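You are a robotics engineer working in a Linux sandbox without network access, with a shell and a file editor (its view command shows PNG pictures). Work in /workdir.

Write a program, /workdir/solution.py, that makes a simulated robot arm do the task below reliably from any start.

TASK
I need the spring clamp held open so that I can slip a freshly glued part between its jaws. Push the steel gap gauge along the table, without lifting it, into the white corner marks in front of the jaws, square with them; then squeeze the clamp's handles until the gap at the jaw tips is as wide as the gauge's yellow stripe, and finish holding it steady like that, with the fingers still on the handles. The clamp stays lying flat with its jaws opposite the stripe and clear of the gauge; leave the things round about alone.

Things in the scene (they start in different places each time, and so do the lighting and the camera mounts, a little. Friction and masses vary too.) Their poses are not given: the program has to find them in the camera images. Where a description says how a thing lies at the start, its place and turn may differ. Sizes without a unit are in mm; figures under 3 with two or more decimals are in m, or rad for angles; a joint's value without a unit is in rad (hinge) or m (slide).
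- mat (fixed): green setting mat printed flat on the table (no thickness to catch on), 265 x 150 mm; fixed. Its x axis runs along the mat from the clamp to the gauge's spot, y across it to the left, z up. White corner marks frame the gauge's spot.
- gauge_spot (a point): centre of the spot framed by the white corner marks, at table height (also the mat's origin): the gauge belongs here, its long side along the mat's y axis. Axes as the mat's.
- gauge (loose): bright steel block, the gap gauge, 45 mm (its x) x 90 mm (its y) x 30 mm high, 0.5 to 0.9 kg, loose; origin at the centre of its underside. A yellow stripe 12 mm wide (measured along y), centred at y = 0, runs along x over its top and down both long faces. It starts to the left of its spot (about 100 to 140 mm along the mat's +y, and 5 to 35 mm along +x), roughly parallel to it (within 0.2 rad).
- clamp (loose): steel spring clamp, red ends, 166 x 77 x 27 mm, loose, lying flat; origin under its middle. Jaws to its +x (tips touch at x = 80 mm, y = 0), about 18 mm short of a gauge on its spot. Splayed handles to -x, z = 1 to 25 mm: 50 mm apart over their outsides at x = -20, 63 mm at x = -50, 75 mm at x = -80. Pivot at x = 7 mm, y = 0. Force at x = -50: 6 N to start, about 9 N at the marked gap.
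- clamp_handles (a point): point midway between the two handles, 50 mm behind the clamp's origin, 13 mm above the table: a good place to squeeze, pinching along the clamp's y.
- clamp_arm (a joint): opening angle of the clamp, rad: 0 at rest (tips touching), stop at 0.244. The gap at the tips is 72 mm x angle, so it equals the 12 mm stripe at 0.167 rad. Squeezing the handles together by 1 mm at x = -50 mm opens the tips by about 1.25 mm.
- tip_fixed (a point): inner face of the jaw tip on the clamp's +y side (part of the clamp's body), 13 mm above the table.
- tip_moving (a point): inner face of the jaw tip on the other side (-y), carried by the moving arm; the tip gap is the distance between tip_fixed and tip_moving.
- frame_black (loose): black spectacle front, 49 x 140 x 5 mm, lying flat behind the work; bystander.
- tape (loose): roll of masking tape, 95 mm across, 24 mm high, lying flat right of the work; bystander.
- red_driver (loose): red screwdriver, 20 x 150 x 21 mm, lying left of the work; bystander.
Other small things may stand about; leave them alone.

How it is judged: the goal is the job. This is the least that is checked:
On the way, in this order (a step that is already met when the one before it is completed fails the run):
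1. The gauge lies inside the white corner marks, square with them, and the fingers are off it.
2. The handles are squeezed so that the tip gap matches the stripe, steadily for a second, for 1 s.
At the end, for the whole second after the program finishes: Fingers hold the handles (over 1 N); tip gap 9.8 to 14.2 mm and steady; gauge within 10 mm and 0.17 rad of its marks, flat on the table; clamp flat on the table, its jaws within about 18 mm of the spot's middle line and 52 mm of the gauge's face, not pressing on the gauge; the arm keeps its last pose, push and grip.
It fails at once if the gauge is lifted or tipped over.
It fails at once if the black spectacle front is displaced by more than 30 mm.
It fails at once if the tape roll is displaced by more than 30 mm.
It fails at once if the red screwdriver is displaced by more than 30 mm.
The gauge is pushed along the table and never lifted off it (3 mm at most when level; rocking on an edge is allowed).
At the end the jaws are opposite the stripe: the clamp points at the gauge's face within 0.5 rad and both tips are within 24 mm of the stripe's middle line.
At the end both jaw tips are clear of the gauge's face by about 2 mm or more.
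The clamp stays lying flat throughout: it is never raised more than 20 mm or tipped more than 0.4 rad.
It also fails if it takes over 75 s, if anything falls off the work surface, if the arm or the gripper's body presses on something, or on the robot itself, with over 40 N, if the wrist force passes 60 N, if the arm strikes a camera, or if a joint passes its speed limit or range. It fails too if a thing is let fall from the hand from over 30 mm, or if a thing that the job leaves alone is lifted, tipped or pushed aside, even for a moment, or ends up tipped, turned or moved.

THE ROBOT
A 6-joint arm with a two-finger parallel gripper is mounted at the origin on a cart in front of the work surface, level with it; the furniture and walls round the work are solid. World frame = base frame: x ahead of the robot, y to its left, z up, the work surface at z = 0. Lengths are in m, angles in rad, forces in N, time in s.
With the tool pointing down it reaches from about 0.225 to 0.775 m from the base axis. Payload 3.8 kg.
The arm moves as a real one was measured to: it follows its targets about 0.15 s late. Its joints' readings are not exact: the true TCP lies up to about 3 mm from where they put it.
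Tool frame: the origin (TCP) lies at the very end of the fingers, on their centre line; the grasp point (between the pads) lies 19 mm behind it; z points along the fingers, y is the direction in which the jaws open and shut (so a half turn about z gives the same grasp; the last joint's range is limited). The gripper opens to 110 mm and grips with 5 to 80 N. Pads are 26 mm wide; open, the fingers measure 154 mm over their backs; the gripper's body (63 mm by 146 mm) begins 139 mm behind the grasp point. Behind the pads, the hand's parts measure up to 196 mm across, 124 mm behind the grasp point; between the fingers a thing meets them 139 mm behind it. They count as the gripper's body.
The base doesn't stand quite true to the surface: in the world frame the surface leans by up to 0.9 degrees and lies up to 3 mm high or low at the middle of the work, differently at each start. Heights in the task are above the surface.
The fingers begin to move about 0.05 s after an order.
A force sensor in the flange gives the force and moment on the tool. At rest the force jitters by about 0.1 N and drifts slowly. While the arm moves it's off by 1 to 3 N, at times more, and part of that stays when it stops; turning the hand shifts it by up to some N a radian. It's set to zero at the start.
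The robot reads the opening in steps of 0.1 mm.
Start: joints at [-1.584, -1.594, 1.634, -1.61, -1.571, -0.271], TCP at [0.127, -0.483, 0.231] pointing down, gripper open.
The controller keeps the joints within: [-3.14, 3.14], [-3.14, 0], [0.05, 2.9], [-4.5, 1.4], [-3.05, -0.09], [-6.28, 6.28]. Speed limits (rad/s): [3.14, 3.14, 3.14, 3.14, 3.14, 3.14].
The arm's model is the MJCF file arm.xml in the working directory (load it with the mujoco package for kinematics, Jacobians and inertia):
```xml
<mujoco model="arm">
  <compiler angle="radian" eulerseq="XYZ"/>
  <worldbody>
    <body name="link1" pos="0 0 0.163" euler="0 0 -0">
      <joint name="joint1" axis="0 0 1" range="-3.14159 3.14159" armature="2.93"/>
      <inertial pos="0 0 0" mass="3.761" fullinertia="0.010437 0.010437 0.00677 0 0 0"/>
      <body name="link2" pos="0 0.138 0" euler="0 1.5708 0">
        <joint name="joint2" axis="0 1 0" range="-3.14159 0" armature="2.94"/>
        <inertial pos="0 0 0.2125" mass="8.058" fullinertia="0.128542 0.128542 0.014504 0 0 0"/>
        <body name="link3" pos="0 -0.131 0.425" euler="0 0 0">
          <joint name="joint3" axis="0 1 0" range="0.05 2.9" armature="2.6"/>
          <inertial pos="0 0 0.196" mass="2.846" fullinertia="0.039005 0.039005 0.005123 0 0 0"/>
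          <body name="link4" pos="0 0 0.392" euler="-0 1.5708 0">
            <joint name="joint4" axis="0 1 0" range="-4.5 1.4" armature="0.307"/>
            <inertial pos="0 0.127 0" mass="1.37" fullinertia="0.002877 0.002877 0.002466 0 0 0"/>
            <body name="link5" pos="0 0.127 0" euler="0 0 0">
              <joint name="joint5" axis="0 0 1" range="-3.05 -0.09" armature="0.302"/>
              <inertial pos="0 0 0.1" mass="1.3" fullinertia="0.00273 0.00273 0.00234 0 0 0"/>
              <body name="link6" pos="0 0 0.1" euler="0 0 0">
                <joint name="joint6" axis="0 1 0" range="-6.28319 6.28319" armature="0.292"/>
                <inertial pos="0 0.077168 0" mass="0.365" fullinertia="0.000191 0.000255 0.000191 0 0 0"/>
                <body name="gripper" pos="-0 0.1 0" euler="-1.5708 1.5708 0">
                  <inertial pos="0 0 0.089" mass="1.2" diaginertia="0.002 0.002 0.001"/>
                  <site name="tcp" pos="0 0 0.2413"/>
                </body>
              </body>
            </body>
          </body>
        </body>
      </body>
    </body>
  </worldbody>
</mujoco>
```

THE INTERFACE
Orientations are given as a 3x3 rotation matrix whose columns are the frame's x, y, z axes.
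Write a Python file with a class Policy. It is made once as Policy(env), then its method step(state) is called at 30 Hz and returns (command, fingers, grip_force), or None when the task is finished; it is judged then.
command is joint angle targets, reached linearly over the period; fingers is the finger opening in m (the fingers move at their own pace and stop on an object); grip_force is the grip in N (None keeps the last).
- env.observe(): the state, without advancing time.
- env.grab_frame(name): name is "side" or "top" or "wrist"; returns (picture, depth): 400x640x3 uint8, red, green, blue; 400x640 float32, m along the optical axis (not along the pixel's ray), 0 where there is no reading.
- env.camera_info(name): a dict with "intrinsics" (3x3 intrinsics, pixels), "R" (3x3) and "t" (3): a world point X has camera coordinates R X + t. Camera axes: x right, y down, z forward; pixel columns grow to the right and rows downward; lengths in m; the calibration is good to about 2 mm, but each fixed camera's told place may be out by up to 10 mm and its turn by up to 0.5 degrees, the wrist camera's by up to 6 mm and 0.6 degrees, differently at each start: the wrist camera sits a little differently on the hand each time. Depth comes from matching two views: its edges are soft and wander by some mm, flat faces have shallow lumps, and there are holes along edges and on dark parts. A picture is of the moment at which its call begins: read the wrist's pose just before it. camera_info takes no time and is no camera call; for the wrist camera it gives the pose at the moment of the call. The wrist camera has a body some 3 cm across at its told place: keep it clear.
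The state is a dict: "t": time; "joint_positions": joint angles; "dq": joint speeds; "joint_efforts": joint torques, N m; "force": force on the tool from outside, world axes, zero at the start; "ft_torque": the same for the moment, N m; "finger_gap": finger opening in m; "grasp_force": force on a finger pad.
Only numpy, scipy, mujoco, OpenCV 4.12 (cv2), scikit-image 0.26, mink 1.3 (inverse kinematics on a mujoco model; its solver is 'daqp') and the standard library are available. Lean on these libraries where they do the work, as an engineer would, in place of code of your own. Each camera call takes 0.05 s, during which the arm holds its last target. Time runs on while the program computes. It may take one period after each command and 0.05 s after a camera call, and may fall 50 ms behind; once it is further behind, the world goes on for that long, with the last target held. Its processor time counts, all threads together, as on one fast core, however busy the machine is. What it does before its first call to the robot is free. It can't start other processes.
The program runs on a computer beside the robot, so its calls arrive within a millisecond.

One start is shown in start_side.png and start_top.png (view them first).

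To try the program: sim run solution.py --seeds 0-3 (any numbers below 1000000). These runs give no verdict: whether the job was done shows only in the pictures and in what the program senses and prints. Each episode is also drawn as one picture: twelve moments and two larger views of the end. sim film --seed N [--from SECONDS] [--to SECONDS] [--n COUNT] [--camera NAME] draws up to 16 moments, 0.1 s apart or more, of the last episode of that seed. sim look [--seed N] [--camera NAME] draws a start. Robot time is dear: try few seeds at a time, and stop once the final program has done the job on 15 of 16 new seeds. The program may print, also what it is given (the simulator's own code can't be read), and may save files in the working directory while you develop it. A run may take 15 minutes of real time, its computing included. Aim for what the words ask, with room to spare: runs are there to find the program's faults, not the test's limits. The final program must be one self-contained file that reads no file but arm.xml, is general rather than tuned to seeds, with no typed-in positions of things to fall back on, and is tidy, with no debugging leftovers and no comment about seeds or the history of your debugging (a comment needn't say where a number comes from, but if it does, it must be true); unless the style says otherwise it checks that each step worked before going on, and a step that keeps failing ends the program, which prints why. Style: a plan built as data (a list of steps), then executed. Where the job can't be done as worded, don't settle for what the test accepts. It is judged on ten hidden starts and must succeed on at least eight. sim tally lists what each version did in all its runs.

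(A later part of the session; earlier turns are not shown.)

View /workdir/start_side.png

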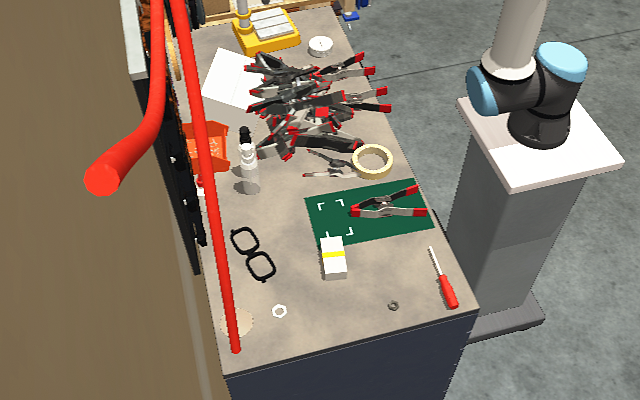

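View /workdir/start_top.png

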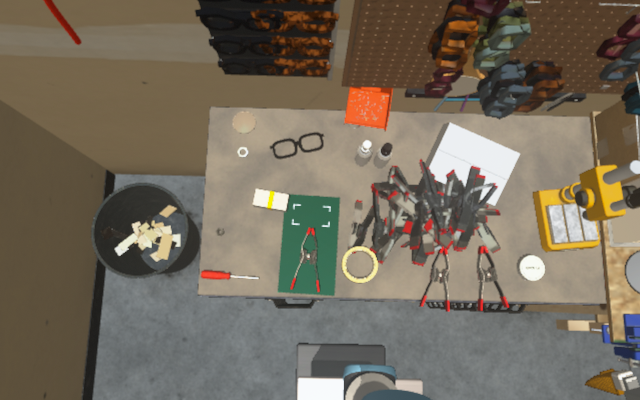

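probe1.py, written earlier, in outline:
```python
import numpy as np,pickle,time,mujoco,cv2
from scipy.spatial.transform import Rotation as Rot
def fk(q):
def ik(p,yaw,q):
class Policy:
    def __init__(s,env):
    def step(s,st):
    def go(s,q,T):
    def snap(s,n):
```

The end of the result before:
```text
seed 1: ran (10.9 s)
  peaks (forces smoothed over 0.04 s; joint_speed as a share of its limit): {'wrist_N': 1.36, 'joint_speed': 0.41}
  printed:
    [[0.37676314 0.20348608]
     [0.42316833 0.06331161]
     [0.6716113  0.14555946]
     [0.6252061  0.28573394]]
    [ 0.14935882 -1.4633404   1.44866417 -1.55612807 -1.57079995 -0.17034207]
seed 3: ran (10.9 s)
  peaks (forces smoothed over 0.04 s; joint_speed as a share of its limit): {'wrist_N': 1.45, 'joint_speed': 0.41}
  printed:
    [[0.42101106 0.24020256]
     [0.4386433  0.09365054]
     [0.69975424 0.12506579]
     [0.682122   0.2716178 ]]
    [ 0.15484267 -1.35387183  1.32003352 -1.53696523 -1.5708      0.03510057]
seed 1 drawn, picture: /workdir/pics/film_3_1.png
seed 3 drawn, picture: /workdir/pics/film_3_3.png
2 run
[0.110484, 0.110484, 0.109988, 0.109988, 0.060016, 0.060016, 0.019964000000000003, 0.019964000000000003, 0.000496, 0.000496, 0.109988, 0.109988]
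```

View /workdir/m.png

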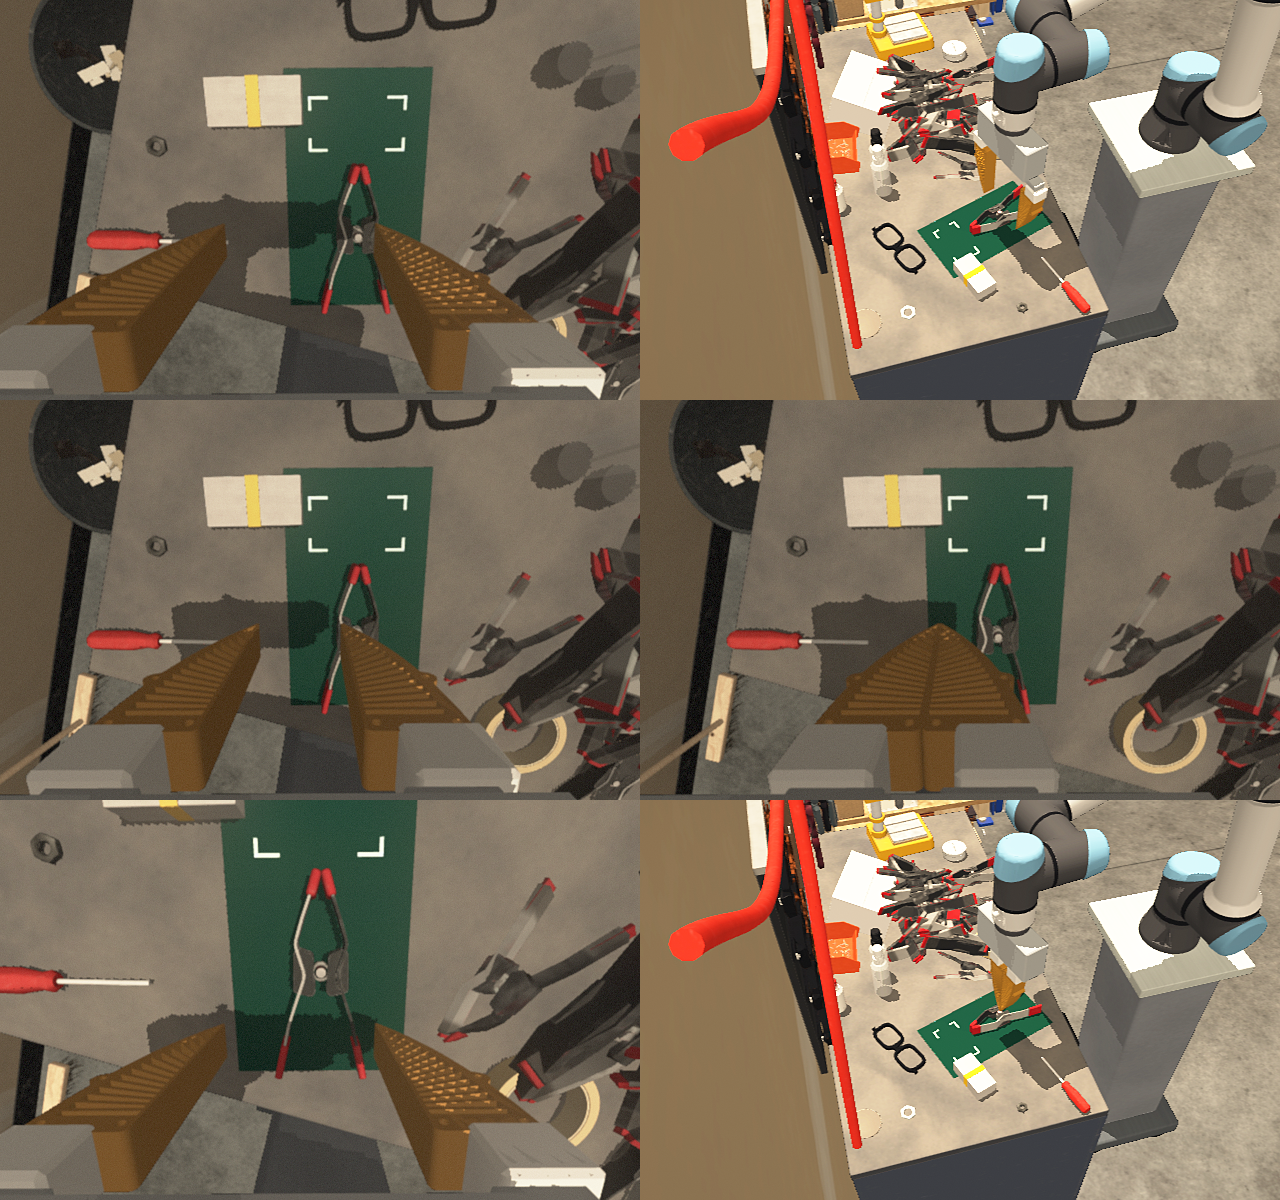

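```bash
cd /workdir; cat > a1.py <<'E'
import pickle,glob,cv2,numpy as np
from probe1 import fk
np.set_printoptions(precision=4,suppress=True)
rows=[];z=[]
for f in sorted(glob.glob('d/p1*')):
  o=pickle.load(open(f,'rb'));row=[]
  for i in (2,10):
    n,st,c,im,dp=o[i];K=c['intrinsics'];v,u=np.mgrid[:400,:640]
    p,R=fk(st['joint_positions'])
    X=np.stack([(u-K[0,2])/K[0,0]*dp,(v-K[1,2])/K[1,1]*dp,dp],-1);W=(X-c['t'])@c['R']
    T=(W-p)@R
    print(K.ravel(),R.T@(-c['R'].T@c['t']-p),(R.T@c['R'].T).ravel())
    h=cv2.cvtColor(im,cv2.COLOR_RGB2HSV);g=(cv2.inRange(h,(60,80,30),(90,255,255))>0)&(dp>0)
    g=cv2.erode(g.astype('u1'),np.ones((9,9)))>0
    A=np.c_[W[g][:,:2]-[.55,.18],np.ones(g.sum())];s=np.linalg.lstsq(A,W[g][:,2])[0];print('plane',s,np.std(A@s-W[g][:,2]))
    for sg in(1,-1):
      for x in(-.013,):
        q=K@(c['R']@(p+R@[x,sg*.055,0])+c['t']);print(q[:2]/q[2])
    a=np.arctan2(-R[1,0],-R[0,0]);ex=np.array([np.cos(a),np.sin(a),0]);ey=np.array([-ex[1],ex[0],0])
    O=p*[1,1,0]+ex*(.18 if i==2 else .22)+ey*.15+[0,0,s[2]]
    H=K@np.c_[c['R']@-ey*.0005,c['R']@-ex*.0005,c['R']@O+c['t']]
    row.append(cv2.warpPerspective(im,H,(600,600),flags=cv2.WARP_INVERSE_MAP|cv2.INTER_CUBIC)[...,::-1])
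    if i==2: 
      z.append(np.hstack([cv2.resize(im[205:285,x:x+100,::-1],None,fx=6,fy=6,interpolation=cv2.INTER_NEAREST) for x in(160,350)]))
      dd=cv2.applyColorMap((np.clip((W[...,2]+.01)/.05,0,1)*255).astype('u1'),cv2.COLORMAP_TURBO);dd[dp==0]=0
      d2=cv2.applyColorMap((np.clip((T[...,0]+.03)/.06,0,1)*255).astype('u1'),cv2.COLORMAP_TURBO);d2[dp==0]=0
      z.append(np.hstack([dd[:,20:620],d2[:,20:620]]))
  rows.append(np.hstack(row))
cv2.imwrite('m.png',np.vstack(rows));cv2.imwrite('m2.png',np.vstack(z[:3]))
E
python a1.py
```

View /workdir/m.png

View /workdir/m2.png

```text
[315.9448   0.     317.9599   0.     315.9448 201.9185   0.       0.
   1.    ] [-0.0827 -0.0104 -0.2209] [ 0.      0.9691  0.2466 -1.      0.0002 -0.0008 -0.0008 -0.2466  0.9691]
plane [-0.0104 -0.0064  0.0035] 0.0007884064018076637
[228.3824 219.8377]
[378.6802 219.7956]
[315.9448   0.     317.9599   0.     315.9448 201.9185   0.       0.
   1.    ] [-0.0827 -0.0104 -0.2209] [ 0.      0.9691  0.2466 -1.      0.0002 -0.0008 -0.0008 -0.2466  0.9691]
plane [-0.0111 -0.0038  0.0032] 0.0007240674896697039
[228.3772 219.8366]
[378.6817 219.7942]
```

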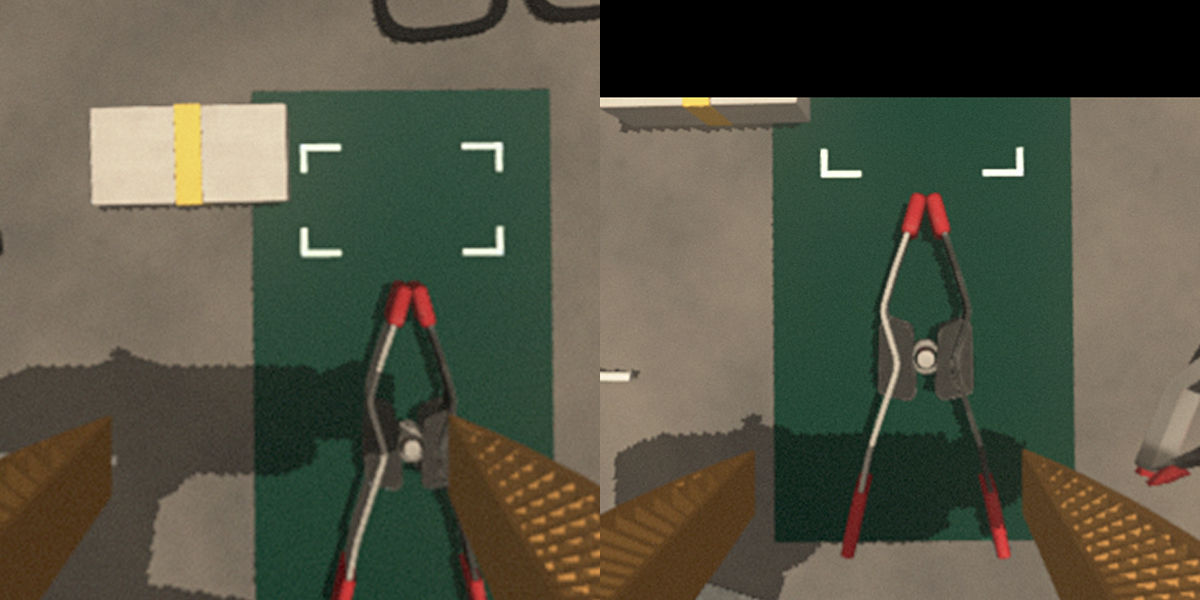

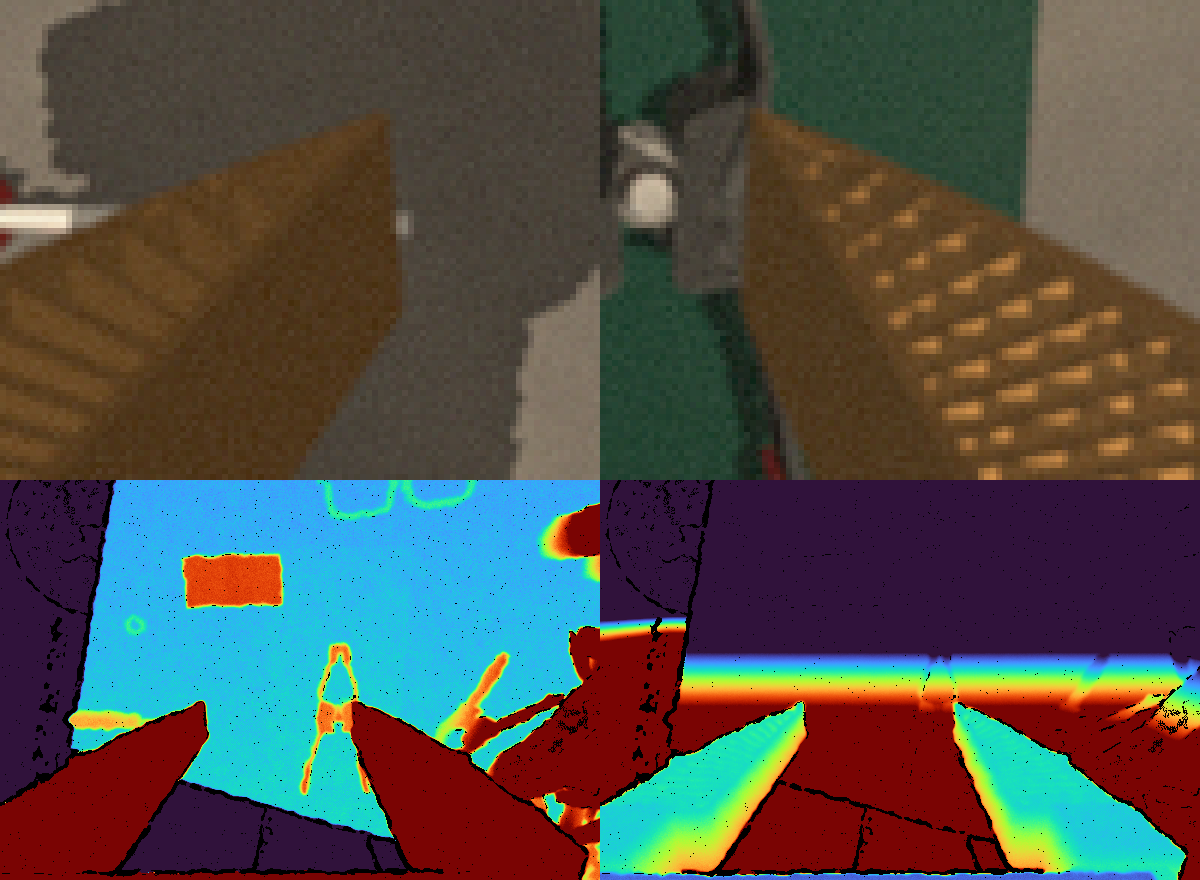

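```bash
cd /workdir; cat > solution.py <<'E'
"""Push the gap gauge into its corner marks, then hold the spring clamp open by the stripe's width.

The job is the list PLAN at the end of the file. Each step has an action and a check; a step
is repeated until its check passes, and one that keeps failing ends the program.

Frames are 4x4 matrices. Planar poses are (x, y, yaw) in the mat's frame, whose origin is the
gauge's spot. Units are m, rad, N and s.
"""
from dataclasses import dataclass
from typing import Callable

import cv2
import mink
import mujoco
import numpy as np
from scipy import ndimage, optimize
from scipy.spatial.transform import Rotation

# Robot
RATE = 30
OPEN = 0.110
PAD_HALF_WIDTH = 0.013
GRIP_FORCE = 30.0
SETTLE_TIME = 0.4
TURN_SPEED = 1.3            # mean; the peak is 1.9 times the mean
TRAVEL_SPEED = 0.18
DESCENT_SPEED = 0.06
PUSH_SPEED = 0.04
BUMP_FORCE = 12.0
JAM_FORCE = 25.0

# Mat and marks
MAT_SIZE = np.array([0.265, 0.150])
MAT_CENTRE_TO_SPOT = 0.078
MARK_CORNER = np.array([0.027, 0.0495])     # on the centre line of the strokes
MARK_STROKES = np.array([0.012, 0.018])

# Gauge
GAUGE_HALF = np.array([0.0225, 0.045])
GAUGE_HEIGHT = 0.030
STRIPE_WIDTH = 0.012
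PUSH_OPENING = (0.060, 0.024)               # against a long face, against an end face
PUSH_RUN_UP = 0.010
PLACE_TOLERANCE = 0.0015
SQUARE_TOLERANCE = 0.025

# Clamp, in its own frame
CLAMP_BOTTOM, CLAMP_TOP = 0.001, 0.025
JAW_END_X = 0.080
SQUEEZE_X = -0.050
RED_END_SPACING = 0.137                     # middle of the jaw sleeves to middle of the handle sleeves
HANDLE_CLEAR_OPENING = 0.092
HANDLE_TOUCH_OPENING = 0.069
GAP_TOLERANCE = 0.0003

# Heights of the fingertips above the table
TRANSIT_Z = 0.25
SURVEY_Z = 0.12
HOVER_Z = 0.055
PUSH_Z = 0.011
SQUEEZE_Z = 0.006


class StepFailed(Exception):
    """A step did not work; the message says why."""


def require(condition, reason):
    if not condition:
        raise StepFailed(reason)


# ---------------------------------------------------------------- geometry

def frame(rotation, position):
    result = np.eye(4)
    result[:3, :3], result[:3, 3] = rotation, position
    return result


def planar(x=0.0, y=0.0, yaw=0.0, z=0.0):
    return frame(Rotation.from_euler("z", yaw).as_matrix(), [x, y, z])


def hand_pose(x, y, z, heading):
    """Fingers pointing down at (x, y, z), with the camera's side of the hand towards `heading`."""
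    return planar(x, y, heading, z) @ np.diag([-1.0, 1.0, -1.0, 1.0])


def transform(pose, points):
    return np.asarray(points) @ pose[:3, :3].T + pose[:3, 3]


def place(pose, points):
    """Planar points moved by the planar pose (x, y, yaw)."""
    c, s = np.cos(pose[2]), np.sin(pose[2])
    return np.asarray(points) @ np.array([[c, s], [-s, c]]) + pose[:2]


def direction(angle):
    return np.array([np.cos(angle), np.sin(angle)])


def fit_rectangle(points):
    """Centre, (long, short) side lengths and unit long axis of the smallest enclosing rectangle."""
    corners = cv2.boxPoints(cv2.minAreaRect((points * 1000).astype(np.float32))).astype(float) / 1000
    short, long = sorted(np.diff(corners[:3], axis=0), key=np.linalg.norm)
    size = np.linalg.norm([long, short], axis=1)
    return corners.mean(0), size, long / size[0]


def grid(x_range, y_range, step):
    return np.stack(np.meshgrid(np.arange(*x_range, step), np.arange(*y_range, step), indexing="ij"), -1)


def blobs(mask, min_area):
    """Masks of the connected regions, largest first."""
    _, labels, stats, _ = cv2.connectedComponentsWithStats(mask.astype(np.uint8))
    areas = stats[1:, cv2.CC_STAT_AREA]
    return [labels == i + 1 for i in np.argsort(-areas) if areas[i] >= min_area]


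# ---------------------------------------------------------------- vision

@dataclass
class View:
    """A picture with its depth and the camera's pose in some frame of reference."""
    rgb: np.ndarray
    depth: np.ndarray
    intrinsics: np.ndarray
    camera: np.ndarray

    def within(self, reference):
        return View(self.rgb, self.depth, self.intrinsics, np.linalg.inv(reference) @ self.camera)

    def project(self, points):
        pixels = transform(np.linalg.inv(self.camera), points) @ self.intrinsics.T
        return pixels[..., :2] / pixels[..., 2:]

    def cloud(self):
        """A 3-D point for each pixel, NaN where there is no depth."""
        rows, cols = np.indices(self.depth.shape)
        rays = np.stack([cols, rows, np.ones_like(rows)], -1) @ np.linalg.inv(self.intrinsics).T
        return transform(self.camera, rays * np.where(self.depth > 0, self.depth, np.nan)[..., None])

    def sample(self, xy, z):
        """Colours seen at a 2-D array of planar points at height z."""
        pixels = self.project(np.dstack([xy, np.full(xy.shape[:2], z)]))
        return cv2.remap(self.rgb.astype(np.float32), pixels.astype(np.float32), None, cv2.INTER_LINEAR)


def is_green(rgb):
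    return cv2.inRange(cv2.cvtColor(rgb, cv2.COLOR_RGB2HSV), (58, 55, 25), (92, 255, 255)) > 0


def redness(colours):
    red, green, blue = np.moveaxis(colours, -1, 0)
    return (red - 2 * green + blue) / (red + green + blue + 20)


def find_fingertip(view, expected, inward):
    """Pixel of the near corner of an orange fingertip; `inward` is the pad's side in columns (+1 or -1)."""
    zoom, reach = 4, 20
    corner = np.round(expected).astype(int) - reach
    window = np.s_[corner[1]:corner[1] + 3 * reach, corner[0]:corner[0] + 2 * reach]
    patch = view.rgb[window].astype(np.float32)
    orange = np.minimum(patch[..., 0] - patch[..., 2], 2.5 * (patch[..., 1] - patch[..., 2]))
    near = (view.depth[window] > 0) & (view.depth[window] < 0.26)
    require(near.sum() > 100, "a fingertip is not in the wrist picture")
    orange = cv2.resize(cv2.GaussianBlur(orange, (0, 0), 0.6), None, fx=zoom, fy=zoom)
    level = 0.5 * np.percentile(orange[np.kron(near, np.ones((zoom, zoom), bool))], 30)
    regions = blobs(orange > level, 100 * zoom ** 2)
    require(regions, "a fingertip does not stand out in the wrist picture")
    rows, cols = np.nonzero(regions[0])
    top = rows.min()
    edge_rows = np.arange(top + 4 * zoom, top + 20 * zoom)
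    require(edge_rows[-1] <= rows.max(), "a fingertip is too far from where it should be")
    edge = [inward * (inward * cols[rows == row]).max() + inward / 2 for row in edge_rows]
    column = np.polyval(np.polyfit(edge_rows, edge, 1), top)
    return corner + (np.array([column, top - 0.5]) + 0.5) / zoom - 0.5


def fit_hand_eye(view, opening):
    """The wrist camera's pose on the hand, adjusted so that the fingertips appear where they are."""
    tips = np.array([[-PAD_HALF_WIDTH, side * opening / 2, 0] for side in (1, -1)])
    seen = np.array([find_fingertip(view, pixel, inward) for pixel, inward in zip(view.project(tips), (1, -1))])

    def adjusted(change):
        return view.camera @ frame(Rotation.from_rotvec(change[3:]).as_matrix(), change[:3])

    def residual(change):
        pixels = View(view.rgb, view.depth, view.intrinsics, adjusted(change)).project(tips)
        return np.r_[(pixels - seen).ravel() / 0.4, change[:3] / 0.003, change[3:] / 0.005]

    change = optimize.least_squares(residual, np.zeros(6), x_scale=0.003).x
    require(np.linalg.norm(change[:3]) < 0.014, "the fingertips are too far from where they should be")
    return adjusted(change)


def find_mat(view):
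    """Rough world frame of the gauge's spot, from the green mat's outline."""
    cloud = view.cloud()
    green = is_green(view.rgb) & (np.abs(cloud[..., 2]) < 0.04)
    for region in blobs(cv2.morphologyEx(green.astype(np.uint8), cv2.MORPH_CLOSE, np.ones((7, 7))), 1000):
        points = cloud[region & green]
        centre, size, axis = fit_rectangle(points[:, :2])
        if np.all(np.abs(size - MAT_SIZE) < 0.03):
            axis *= np.sign(axis @ centre)      # the clamp's end of the mat is the one near the robot
            return planar(*(centre + MAT_CENTRE_TO_SPOT * axis), np.arctan2(axis[1], axis[0]))
    raise StepFailed("no green mat in the top picture")


def find_table(view):
    """The table's plane, as a frame close to the view's own frame of reference."""
    points = view.cloud()[::3, ::3].reshape(-1, 3)
    points = points[(np.abs(points[:, :2] - [-0.05, 0.04]) < 0.14).all(1) & (np.abs(points[:, 2]) < 0.02)]
    require(len(points) > 1000, "too little of the table in the wrist picture")
    design = np.c_[points[:, :2], np.ones(len(points))]
    slope_x, slope_y, height = optimize.least_squares(
        lambda plane: design @ plane - points[:, 2], [0, 0, np.median(points[:, 2])],
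        jac=lambda _: design.copy(), loss="cauchy", f_scale=0.001).x
    return frame(Rotation.from_rotvec([slope_y, -slope_x, 0]).as_matrix(), [0, 0, height])


def find_marks(view):
    """Planar pose of the four white corner marks."""
    step, reach = 0.0005, 0.09
    picture = view.sample(grid((-reach, reach), (-reach, reach), step), 0).min(-1)
    lines = cv2.morphologyEx(picture, cv2.MORPH_TOPHAT, np.ones((15, 15)))
    corner = np.concatenate([MARK_CORNER - np.linspace(0, 1, 12)[:, None] * stroke
                             for stroke in np.diag(MARK_STROKES)])
    model = np.concatenate([corner * [sx, sy] for sx in (1, -1) for sy in (1, -1)])

    def brightness(image, points):
        return ndimage.map_coordinates(image, np.moveaxis((points + reach) / step, -1, 0), order=1)

    shifts = grid((-0.03, 0.03), (-0.03, 0.03), 0.002).reshape(-1, 2)
    scores = brightness(cv2.GaussianBlur(lines, (0, 0), 4), shifts[:, None] + model).sum(1)
    smooth = cv2.GaussianBlur(lines, (0, 0), 2.5)
    start = np.r_[shifts[scores.argmax()], 0]
    pose = optimize.minimize(
        lambda trial: -brightness(smooth, place(trial, model)).mean(), start, method="Nelder-Mead",
        options={"initial_simplex": np.vstack([start, start + np.diag([0.001, 0.001, 0.03])]), "xatol": 2e-5}).x
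    require(np.mean(brightness(lines, place(pose, model)) > 40) > 0.65, "the corner marks are not recognised")
    return pose


def find_gauge(view):
    """Planar pose of the gauge: its top is found in the depth, then its edges in the picture."""
    cloud = view.cloud()
    level = (np.abs(cloud[..., 2] - GAUGE_HEIGHT) < 0.007) & (np.abs(cloud[..., :2] - [0.02, 0.07]) < [0.09, 0.16]).all(-1)
    level_solid = cv2.morphologyEx(level.astype(np.uint8), cv2.MORPH_CLOSE, np.ones((3, 3)))
    for region in blobs(cv2.morphologyEx(level_solid, cv2.MORPH_OPEN, np.ones((13, 13))), 1500):
        centre, size, axis = fit_rectangle(cloud[region & level][:, :2])
        if np.all(np.abs(size - 2 * GAUGE_HALF[::-1]) < 0.012):
            pose = np.r_[centre, np.arctan(-axis[0] / axis[1])]
            return fit_gauge_edges(view, fit_gauge_edges(view, pose))
    raise StepFailed("the gauge is not seen lying flat near its marks")


def fit_gauge_edges(view, pose):
    """Refine the gauge's pose on the middle of each top edge, where no corner mark can adjoin it."""
    across = np.arange(-0.004, 0.004, 0.0001)
    design, offsets = [], []
    for axis, half_span in ((0, 0.024), (1, 0.010)):
        for side in (1, -1):
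            normal, tangent = side * np.eye(2)[axis], np.eye(2)[1 - axis]
            feet = normal * GAUGE_HALF + np.linspace(-half_span, half_span, 17)[:, None] * tangent
            profiles = view.sample(place(pose, feet[:, None] + across[:, None] * normal), GAUGE_HEIGHT)[..., 0]
            slopes = ndimage.gaussian_filter1d(profiles, 6, axis=1, order=1, mode="nearest")
            offsets.extend(across[slopes.argmin(1)])
            design.extend([*normal, foot[0] * normal[1] - foot[1] * normal[0], axis == 0, axis == 1] for foot in feet)
    design = np.array(design, float)
    change = optimize.least_squares(lambda c: design @ c - offsets, np.zeros(5), loss="soft_l1", f_scale=0.0003).x
    return np.r_[place(pose, change[:2]), pose[2] + change[2]]


def find_clamp(view):
    """Planar pose of the shut clamp, from the red sleeves on its jaws and handles."""
    xy = grid((-0.24, -0.015), (-0.075, 0.075), 0.0005)
    red = redness(view.sample(xy, (CLAMP_BOTTOM + CLAMP_TOP) / 2)) > 0.15
    front = xy[..., 0] > -0.11
    jaws, handles = blobs(red & front, 150)[:2], blobs(red & ~front, 150)[:2]
    require(jaws and len(handles) == 2, "the clamp's red ends are not all in view")
    jaw_middle = xy[np.any(jaws, axis=0)].mean(0)
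    handle_middle = np.mean([xy[handle].mean(0) for handle in handles], axis=0)
    axis = jaw_middle - handle_middle
    require(abs(np.linalg.norm(axis) - RED_END_SPACING) < 0.015, "the red things seen do not fit the clamp")
    yaw = np.arctan2(axis[1], axis[0])
    tops = xy[(redness(view.sample(xy, CLAMP_TOP)) > 0.15) & (np.linalg.norm(xy - jaw_middle, axis=-1) < 0.025)]
    jaw_end = np.percentile((tops - jaw_middle) @ direction(yaw), 99.5)
    return np.r_[jaw_middle + (jaw_end - JAW_END_X) * direction(yaw), yaw]


# ---------------------------------------------------------------- arm

class Arm:
    """Motions are generators that yield one command per control period."""

    def __init__(self, env):
        self.env = env
        model = mujoco.MjModel.from_xml_path("arm.xml")
        self.kinematics = mink.Configuration(model)
        self.task = mink.FrameTask("tcp", "site", position_cost=1.0, orientation_cost=0.3)
        self.limits = [mink.ConfigurationLimit(model)]
        self.state = env.observe()
        self.joints = np.array(self.state["joint_positions"])
        self.opening = OPEN

    def forward(self, joints):
        self.kinematics.update(joints)
        return self.kinematics.get_transform_frame_to_world("tcp", "site").as_matrix()

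    def inverse(self, pose, seed):
        self.kinematics.update(seed)
        self.task.set_target(mink.SE3.from_matrix(pose))
        for _ in range(60):
            if np.linalg.norm(self.task.compute_error(self.kinematics)) < 1e-5:
                return self.kinematics.q
            velocity = mink.solve_ik(self.kinematics, [self.task], 1.0, "daqp", damping=1e-6, limits=self.limits)
            self.kinematics.integrate_inplace(velocity / max(1.0, np.abs(velocity).max() / 0.3), 1.0)
        raise StepFailed(f"the point {pose[:3, 3].round(3)} is out of reach")

    def target_pose(self):
        return self.forward(self.joints)

    def measured_pose(self):
        return self.forward(self.env.observe()["joint_positions"])

    def command(self):
        return self.joints.copy(), self.opening, GRIP_FORCE

    def wait(self, seconds=SETTLE_TIME):
        for _ in range(round(seconds * RATE)):
            yield self.command()

    @staticmethod
    def progress(seconds):
        """Minimum-jerk progress from 0 to 1, one value per period."""
        u = np.linspace(0, 1, int(max(seconds, 0.4) * RATE) + 1)[1:]
        return u ** 3 * (10 - 15 * u + 6 * u ** 2)

    def swing(self, pose):
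        """Move in joint space, turning the base to face the pose."""
        start, seed = self.joints, self.joints.copy()
        here = self.target_pose()
        seed[0] += np.arctan2(pose[1, 3], pose[0, 3]) - np.arctan2(here[1, 3], here[0, 3])
        travel = self.inverse(pose, seed) - start
        for s in self.progress(np.abs(travel).max() / (0.6 * TURN_SPEED)):
            self.joints = start + s * travel
            yield self.command()

    def move(self, pose, speed=TRAVEL_SPEED, max_force=BUMP_FORCE):
        """Move in a straight line; back off and fail if the force on the hand changes by over max_force."""
        start = self.target_pose()
        shift = pose[:3, 3] - start[:3, 3]
        turn = Rotation.from_matrix(pose[:3, :3] @ start[:3, :3].T).as_rotvec()
        rest_force, path = np.array(self.state["force"]), [self.joints]
        for s in self.progress(max(np.linalg.norm(shift) / speed, np.linalg.norm(turn) / TURN_SPEED)):
            force = np.linalg.norm(self.state["force"] - rest_force)
            if force > max_force:
                for self.joints in path[:-RATE // 2:-1]:
                    yield self.command()
                raise StepFailed(f"the hand met {force:.0f} N of resistance")
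            waypoint = frame(Rotation.from_rotvec(s * turn).as_matrix() @ start[:3, :3], start[:3, 3] + s * shift)
            self.joints = self.inverse(waypoint, self.joints)
            path.append(self.joints)
            yield self.command()

    def set_fingers(self, opening, speed):
        """Change the opening gradually."""
        for self.opening in np.linspace(self.opening, opening, int(abs(opening - self.opening) / speed * RATE) + 2)[1:]:
            yield self.command()


# ---------------------------------------------------------------- the job

class Job:
    """The actions and checks of the plan, and what they have learnt about the scene."""

    def __init__(self, env):
        self.env = env
        self.arm = Arm(env)
        self.hand_eye = None        # the wrist camera in the tool's frame
        self.mat = None             # the mat's frame in the world
        self.survey_pose = None     # marks and gauge are always seen from here, so the arm's errors cancel
        self.gauge = None
        self.clamp = None
        self.push_bias = {}         # per heading, how much further than planned a push takes the gauge
        self.gap = None

    # Helpers

    def grab(self, name):
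        info = self.env.camera_info(name)
        camera = np.linalg.inv(frame(info["R"], info["t"]))
        return View(*self.env.grab_frame(name), np.array(info["intrinsics"]), camera)

    def look(self):
        """A wrist view in the mat's frame."""
        tool = self.arm.measured_pose()
        view = self.grab("wrist")
        view.camera = tool @ self.hand_eye
        return view.within(self.mat)

    def hand_in_mat(self):
        return np.linalg.inv(self.mat) @ self.arm.target_pose()

    def rise(self, height):
        pose = self.hand_in_mat()
        if pose[2, 3] < height - 0.001:
            pose[2, 3] = height
            yield from self.arm.move(self.mat @ pose, max_force=JAM_FORCE)

    def fly(self, pose, opening):
        """Go over the things on the mat to a pose in the mat's frame.

        The hand turns by way of the mat's -y, which keeps the last joint from winding up.
        """
        yield from self.rise(HOVER_Z)
        self.arm.opening = opening
        here = self.hand_in_mat()
        if here[:3, 0] @ pose[:3, 0] < -0.7 and abs(here[0, 0]) > 0.7:
            middle = (here[:3, 3] + pose[:3, 3]) / 2
            yield from self.arm.move(self.mat @ hand_pose(*middle, -np.pi / 2))
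        elif here[:3, 0] @ pose[:3, 0] < -0.7:
            middle = (here[:3, 3] + pose[:3, 3]) / 2
            yield from self.arm.move(self.mat @ hand_pose(*middle, 0))
        yield from self.arm.move(self.mat @ pose)

    def survey(self):
        yield from self.fly(np.linalg.inv(self.mat) @ self.survey_pose, OPEN)
        yield from self.arm.wait()
        view = self.look()
        self.gauge = find_gauge(view)
        return view

    def push(self, axis, sign, goal):
        """Push the gauge along a mat axis until its centre is at `goal`, then look at the result.

        The edges of both fingers bear on one face, which also squares the gauge with the mat.
        """
        ahead = sign * np.eye(2)[axis]
        heading = np.arctan2(ahead[1], ahead[0])
        standoff = GAUGE_HALF[axis] + PAD_HALF_WIDTH
        yaw = self.gauge[2]
        contact = self.gauge[:2] - standoff * direction(heading + yaw)
        start = contact - PUSH_RUN_UP * direction(heading + yaw)
        bias = self.push_bias.get((axis, sign), 0.0)
        end = goal - (standoff + bias) * ahead

        yield from self.fly(hand_pose(*start, HOVER_Z, heading + yaw), PUSH_OPENING[axis])
        yield from self.arm.move(self.mat @ hand_pose(*start, PUSH_Z, heading + yaw), DESCENT_SPEED)
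        if (end - contact) @ ahead > PUSH_RUN_UP and axis == 1:
            yield from self.arm.move(self.mat @ hand_pose(*contact, PUSH_Z, heading + yaw), PUSH_SPEED / 2, JAM_FORCE)
        distance = np.linalg.norm(end - self.hand_in_mat()[:2, 3])
        yield from self.arm.move(self.mat @ hand_pose(*end, PUSH_Z, heading), min(PUSH_SPEED, distance / 1.5), JAM_FORCE)
        yield from self.arm.wait()
        yield from self.arm.move(self.mat @ hand_pose(*(end - 0.006 * ahead), PUSH_Z, heading), max_force=JAM_FORCE)
        yield from self.survey()
        self.push_bias[axis, sign] = np.clip(bias + (self.gauge[:2] - goal) @ ahead, -0.004, 0.004)

    # Actions

    def calibrate_camera(self):
        yield from self.arm.wait(0.2)
        view = self.grab("wrist").within(self.arm.measured_pose())
        self.hand_eye = fit_hand_eye(view, self.arm.state["finger_gap"])

    def locate_mat(self):
        yield from self.arm.wait(0.1)
        self.mat = find_mat(self.grab("top"))

    def go_to_mat(self):
        """Bring the wrist camera over the spot."""
        x, y = self.hand_eye[0, 3], -self.hand_eye[1, 3]
        self.survey_pose = self.mat @ hand_pose(x, y, SURVEY_Z, 0)
        yield from self.arm.swing(self.mat @ hand_pose(x, y, TRANSIT_Z, 0))
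        yield from self.arm.move(self.survey_pose)

    def measure_scene(self):
        yield from self.arm.wait()
        view = self.look()
        table = find_table(view)
        spot = table @ planar(*find_marks(view.within(table)))
        self.gauge = find_gauge(view.within(spot))
        self.mat = self.mat @ spot

    def line_up_gauge(self):
        """Push on a long face until the gauge is square and abreast of its spot."""
        yield from self.push(0, -1 if self.gauge[0] > -0.001 else 1, np.array([0.0, self.gauge[1]]))

    def slide_gauge(self):
        """Push on the face that removes the larger of the gauge's errors."""
        x, y, _ = self.gauge
        if abs(y) > abs(x):
            yield from self.push(1, -int(np.sign(y)), np.array([0.0 if abs(y) > 0.03 else x, 0.0]))
        else:
            yield from self.push(0, -int(np.sign(x)), np.array([0.0, y]))

    def over_handles(self, z):
        return planar(*self.clamp) @ hand_pose(SQUEEZE_X, 0, z, 0)

    def straddle_handles(self):
        self.clamp = find_clamp((yield from self.survey()))
        yield from self.fly(self.over_handles(HOVER_Z), OPEN)
        yield from self.arm.wait()
        self.clamp = find_clamp(self.look())
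        yield from self.fly(self.over_handles(HOVER_Z), HANDLE_CLEAR_OPENING)
        yield from self.arm.move(self.mat @ self.over_handles(SQUEEZE_Z), DESCENT_SPEED)
        yield from self.arm.wait()

    # Checks

    def gauge_is_lined_up(self):
        x, y, yaw = self.gauge
        require(abs(x) < max(0.05 * abs(y), PLACE_TOLERANCE) and abs(yaw) < 0.06,
                f"the gauge is {x * 1000:.1f} mm and {yaw:.3f} rad out of line")

    def gauge_is_in_marks(self):
        x, y, yaw = self.gauge
        require(max(abs(x), abs(y)) < PLACE_TOLERANCE and abs(yaw) < SQUARE_TOLERANCE,
                f"the gauge is ({x * 1000:.1f}, {y * 1000:.1f}) mm and {yaw:.3f} rad off its marks")


@dataclass(frozen=True)
class Step:
    name: str
    action: Callable
    check: Callable = None      # None where the action itself raises on a bad result
    tries: int = 3


PLAN = [
    Step("calibrate the wrist camera on the fingertips", Job.calibrate_camera),
    Step("locate the mat", Job.locate_mat),
    Step("go over the mat", Job.go_to_mat, tries=1),
    Step("measure the table, marks and gauge", Job.measure_scene),
    Step("line the gauge up with its spot", Job.line_up_gauge, Job.gauge_is_lined_up),
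    Step("slide the gauge into the marks", Job.slide_gauge, Job.gauge_is_in_marks, tries=4),
    Step("straddle the handles", Job.straddle_handles),
]


class Policy:
    def __init__(self, env):
        self.job = Job(env)
        self.commands = self.execute(PLAN)

    def step(self, state):
        self.job.arm.state = state
        return next(self.commands, None)

    def execute(self, plan):
        for step in plan:
            for attempt in range(1, step.tries + 1):
                try:
                    yield from step.action(self.job)
                    if step.check:
                        step.check(self.job)
                    break
                except StepFailed as reason:
                    print(f"{step.name}, try {attempt} of {step.tries}: {reason}")
            else:
                print(f"Stopped: could not {step.name}.")
                return
E
cat > off.py <<'E'
import pickle,glob,numpy as np,solution as S,time
from probe1 import fk
np.set_printoptions(precision=4,suppress=True)
o=pickle.load(open(sorted(glob.glob('d/p1*'))[0],'rb'))
def V(i):
    n,st,c,im,dp=o[i];p,R=fk(st['joint_positions'])
    return S.View(im,dp,c['intrinsics'],np.linalg.inv(S.frame(c['R'],c['t']))),S.frame(R,p),st['finger_gap']
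for i in(2,4,10,1):
    v,T,g=V(i);v=v.within(T)
    try: he=S.fit_hand_eye(v,g);print(he[:3,3]-v.camera[:3,3])
    except S.StepFailed as e:print(e)
mat=S.find_mat(V(0)[0]);print(mat)
v,T,g=V(2);v.camera=T@he;v=v.within(mat);t=time.time()
tb=S.find_table(v);print(tb);mk=S.find_marks(v.within(tb));print(mk);sp=tb@S.planar(*mk);v=v.within(sp)
print(S.find_gauge(v),S.find_clamp(v),time.time()-t);mat=mat@sp
v,T,g=V(10);v.camera=T@he;v=v.within(mat);print(S.find_clamp(v),S.find_table(v)[2])
E
python off.py
```

```text
[-0.0019 -0.0027 -0.0008]
[ 0.0089 -0.0009  0.0072]
[-0.0021 -0.0026 -0.0004]
[-0.0015 -0.0025  0.0009]
[[ 0.9493 -0.3143  0.      0.5983]
 [ 0.3143  0.9493  0.      0.1989]
 [ 0.      0.      1.      0.    ]
 [ 0.      0.      0.      1.    ]]
[[ 0.9999 -0.      0.0111  0.    ]
 [-0.      1.      0.0049  0.    ]
 [-0.0111 -0.0049  0.9999  0.0019]
 [ 0.      0.      0.      1.    ]]
[ 0.0042 -0.0139  0.0057]
[0.0213 0.1006 0.0164] [-0.1186 -0.0013 -0.0098] 0.10133099555969238
[-0.121  -0.0009 -0.0093] [-0.     -0.0002  1.     -0.0004]
```

```bash
cd /workdir; python - <<'E'
s=open('solution.py').read()
a=s.index('        """Go over the things on the mat');b=s.index('    def survey(self)')
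s=s[:a]+'''        """Go over the things on the mat to a pose in the mat's frame."""
        yield from self.rise(HOVER_Z)
        self.arm.opening = opening
        yield from self.arm.move(self.mat @ pose)

'''+s[b:]
s=s.replace('''        rest_force, path =''','''        if abs(self.joints[5] - turn[2]) > 1.5 * np.pi:     # the other way round spares the last joint's range
            turn *= 1 - 2 * np.pi / np.linalg.norm(turn)
        rest_force, path =''')
open('solution.py','w').write(s)
E
cat > devtail.py <<'E'

import pickle,os
_P=Policy;LOG={'v':[],'s':[]}
np.set_printoptions(precision=4,suppress=True)
def _wrap(name):
    f=globals()[name]
    def g(view,*a):
        try: r=f(view,*a)
        except StepFailed:
            LOG['v'].append((name,view.__dict__.copy(),None));raise
        LOG['v'].append((name,view.__dict__.copy(),r))
        x=r[:3,3]-view.camera[:3,3] if name=='fit_hand_eye' else r[:3,3] if name=='find_mat' else r[2] if name=='find_table' else r
        print(f"{LOG['s'][-1]['t']:.1f}",name,np.asarray(x)*1000, LOG['s'][-1]['finger_gap'] if name=='measure_jaws' else '');return r
    globals()[name]=g
for _n in('fit_hand_eye','find_mat','find_table','find_marks','find_gauge','find_clamp','measure_jaws'):
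    if _n in globals():_wrap(_n)
class Policy(_P):
    def step(s,st):
        LOG['s'].append(dict(st,cmd=s.job.arm.joints.copy(),op=s.job.arm.opening));r=_P.step(s,st)
        if r is None:
            print('end',st['t'],'grasp',st['grasp_force'],st['finger_gap'],st['force'],s.job.push_bias)
            LOG['mat']=s.job.mat;LOG['side']=s.job.grab('side').rgb;n=os.urandom(3).hex();print('log',n)
            pickle.dump(LOG,open(f'd/r_{n}.pk','wb'))
        return r
E
cat > exp.py <<'E'
def _sq(j):
    for g in(.08,.072,.070,.068,.066,.064,.062,.060,.058,.056,.054):
        yield from j.arm.set_fingers(g,.02);yield from j.arm.wait(.4)
        LOG['v'].append(('sq',j.look().__dict__.copy(),j.arm.state));st=j.arm.state
        print(g,st['finger_gap'],st['grasp_force'],st['force'])
PLAN.append(Step('sq',_sq))
E
cat solution.py devtail.py exp.py > dev.py; sim run dev.py --seeds 0,3
```

```text
seed 0: ran (14.22 s, 0.06 s of it while the program computed)
  peaks (forces smoothed over 0.04 s; joint_speed as a share of its limit): {'wrist_N': 2.72, 'joint_speed': 0.73}
  printed:
    0.2 fit_hand_eye [-2.4475  2.1828  1.9635] 
    0.3 find_mat [583.4952  60.2747   0.    ] 
    3.4 find_table [  0.961    9.7484 999.952    2.2868] 
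    3.4 find_marks [-4.2836  0.6121  6.8832] 
    3.4 find_gauge [  20.9956  137.7356 -195.0417] 
    line the gauge up with its spot, try 1 of 3: the hand met 12 N of resistance
    line the gauge up with its spot, try 2 of 3: the hand met 12 N of resistance
    line the gauge up with its spot, try 3 of 3: the hand met 13 N of resistance
    Stopped: could not line the gauge up with its spot.
    end 12.875 grasp 0.0 0.109988 [ -4.796  -17.3308  -0.1393] {}
    log 8e72ef
seed 3: ran (32.11 s, 0.06 s of it while the program computed)
  peaks (forces smoothed over 0.04 s; joint_speed as a share of its limit): {'wrist_N': 2.04, 'joint_speed': 0.86}
  printed:
    0.2 fit_hand_eye [0.2859 0.7909 1.7503] 
    0.3 find_mat [638.7646 192.1175   0.    ] 
    3.6 find_table [ 15.6392   1.2367 999.8769   2.1502] 
    3.6 find_marks [1.241  8.1186 5.2338] 
    3.6 find_gauge [ 27.0312 103.779    3.9059] 
    12.3 find_gauge [  0.8338 103.7462  -0.0964] 
    20.1 find_gauge [-0.218  -0.1559 -3.8993] 
    20.9 find_gauge [-0.2031 -0.1374 -4.8215] 
    20.9 find_clamp [-118.7895   -0.7233  -38.7823] 
    22.0 find_clamp [-122.5809   -0.4938  -34.3991] 
    0.08 0.07998000000000001 0.0 [-2.1318 -0.2197 -0.3293]
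    0.072 0.072044 0.0 [-1.9324 -0.1188 -0.4072]
    0.07 0.07006 0.0 [-2.1773 -0.1783 -0.3494]
    0.068 0.067952 0.0 [-2.0937  0.0083 -0.1941]
    0.066 0.065968 0.5400228768121451 [-2.1484 -0.0072 -0.3536]
    0.064 0.064108 5.166544450912625 [-2.2365 -0.02   -0.6617]
    0.062 0.062124000000000006 5.670312126094359 [-2.3487  0.012  -0.616 ]
    0.06 0.060140000000000006 6.1711976143487846 [-2.2599  0.0396 -0.4548]
    0.058 0.058156 6.672037963517141 [-2.1329 -0.1542 -0.4539]
    0.056 0.056172 7.165236951699999 [-2.2716 -0.128  -0.4697]
    0.054 0.054188 7.670812930982152 [-2.1031 -0.157  -0.4255]
    end 30.7083 grasp 7.670812930982152 0.054188 [-2.1031 -0.157  -0.4255] {(0, -1): np.float64(-0.0008338402377453134), (1, -1): np.float64(0.00015585214359206285)}
    log fcb555
seed 0 drawn, picture: /workdir/pics/film_5_0.png
seed 3 drawn, picture: /workdir/pics/film_5_3.png
2 run
```

```bash
cd /workdir; cat > a2.py <<'E'
import pickle,numpy as np,cv2,solution as S,sys
L=pickle.load(open('d/r_fcb555.pk','rb'))
vs=[(S.View(**v),r) for n,v,r in L['v'] if n=='sq']
print(vs[0][0].camera)
t=[]
for i in(0,4,5,7,9,10):
    v,r=vs[i];xy=S.grid((-.075,-.03),(-.025,.025),.000125)
    t.append(v.sample(xy,.025)[::-1,::-1,::-1].astype('u1'))
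top=np.vstack([np.hstack(t[:3]),np.hstack(t[3:])])
b=np.hstack([vs[0][0].rgb,vs[-1][0].rgb])[:,:,::-1]
cv2.imwrite('m.png',np.vstack([top,cv2.resize(b,(top.shape[1],375))]))
E
python a2.py
```

View /workdir/m.png

View /workdir/pics/film_5_3.png

```text
[[-3.64141876e-02 -9.68498725e-01 -2.46341688e-01 -9.04871094e-02]
 [-9.99336308e-01  3.55308679e-02  8.03120068e-03 -1.11915090e-02]
 [ 9.74526369e-04  2.46470643e-01 -9.69149768e-01  2.25129692e-01]
 [ 0.00000000e+00  0.00000000e+00  0.00000000e+00  1.00000000e+00]]
```

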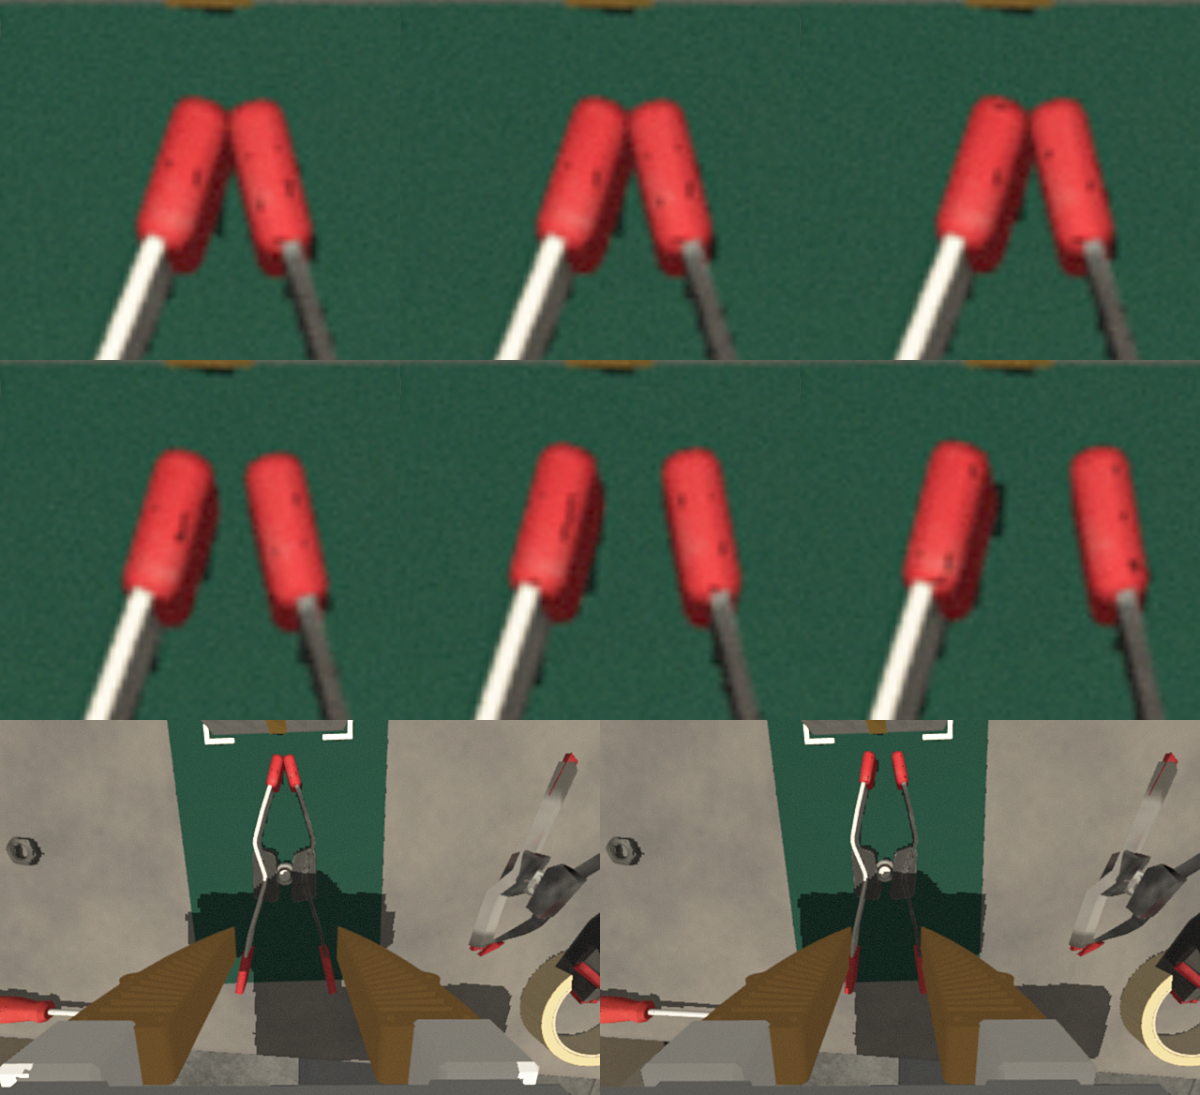

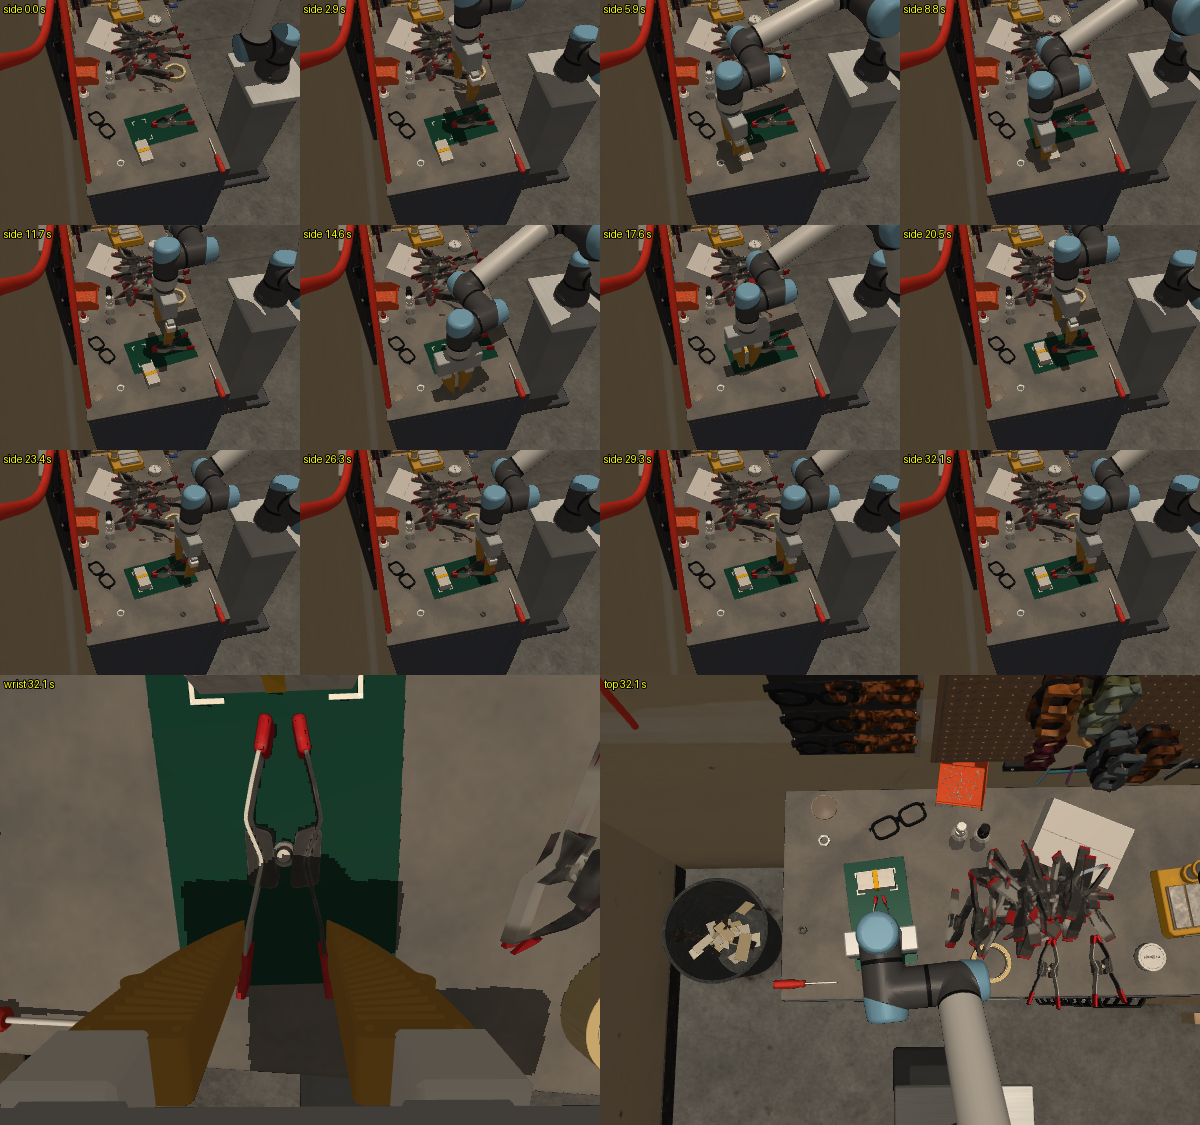

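```bash
cd /workdir; cat > a3.py <<'E'
import pickle,numpy as np,cv2,solution as S,sys
np.set_printoptions(precision=2,suppress=True,linewidth=200)
L=pickle.load(open('d/r_fcb555.pk','rb'))
for v,r in [(S.View(**v),r) for n,v,r in L['v'] if n=='sq']:
    xy=S.grid((-.075,-.03),(-.025,.025),.0001);c=v.sample(xy,.025);f=c[...,0]-c[...,1]
    lev=(np.percentile(f[f>40],70)+np.median(f))/2;m=f>lev
    end=np.nonzero(m.any(1))[0].max();o=[];inn=[]
    for b in(20,30,40,60,100):
        j=np.nonzero(m[end-b])[0];o.append((j.max()-j.min())/10);inn.append((np.diff(j).max()-1)/10)
    print(round(r['finger_gap']*1e3,1),round(xy[end,0,0]*1e3,1),np.array(o),np.array(inn),lev)
E
python a3.py
```

```text
80.0 -42.3 [13.6 14.2 14.9 16.  18.4] [0.  0.  0.  0.  1.9] 57.43164
72.0 -42.3 [13.6 14.2 14.9 16.  18.4] [0.  0.  0.  0.  1.9] 57.25235
70.1 -42.3 [13.6 14.3 14.9 16.  18.4] [0.  0.  0.  0.  1.9] 57.22412
68.0 -42.3 [13.6 14.2 14.9 16.  18.4] [0.  0.  0.  0.  1.9] 57.21006
66.0 -42.3 [13.6 14.3 14.9 16.1 18.4] [0.  0.  0.  0.  1.8] 57.125
64.1 -42.2 [13.9 14.7 15.1 16.3 18.6] [0.6 0.  0.  0.1 2.1] 57.219437
62.1 -41.7 [16.  16.6 17.1 18.3 20.3] [2.9 2.4 2.3 2.7 3.6] 57.03125
60.1 -41.4 [18.2 18.7 19.3 20.4 22.3] [4.8 4.4 4.2 4.5 5.6] 57.04326
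58.2 -41.0 [20.2 20.8 21.2 22.2 24.2] [7.  6.6 6.4 6.2 7.3] 56.84497
56.2 -40.5 [22.  22.8 23.2 24.1 25.8] [9.2 8.6 8.4 8.3 9.2] 56.463867
54.2 -40.3 [24.1 24.9 25.1 26.1 27.7] [11.2 10.6 10.4 10.1 10.9] 56.760544
```

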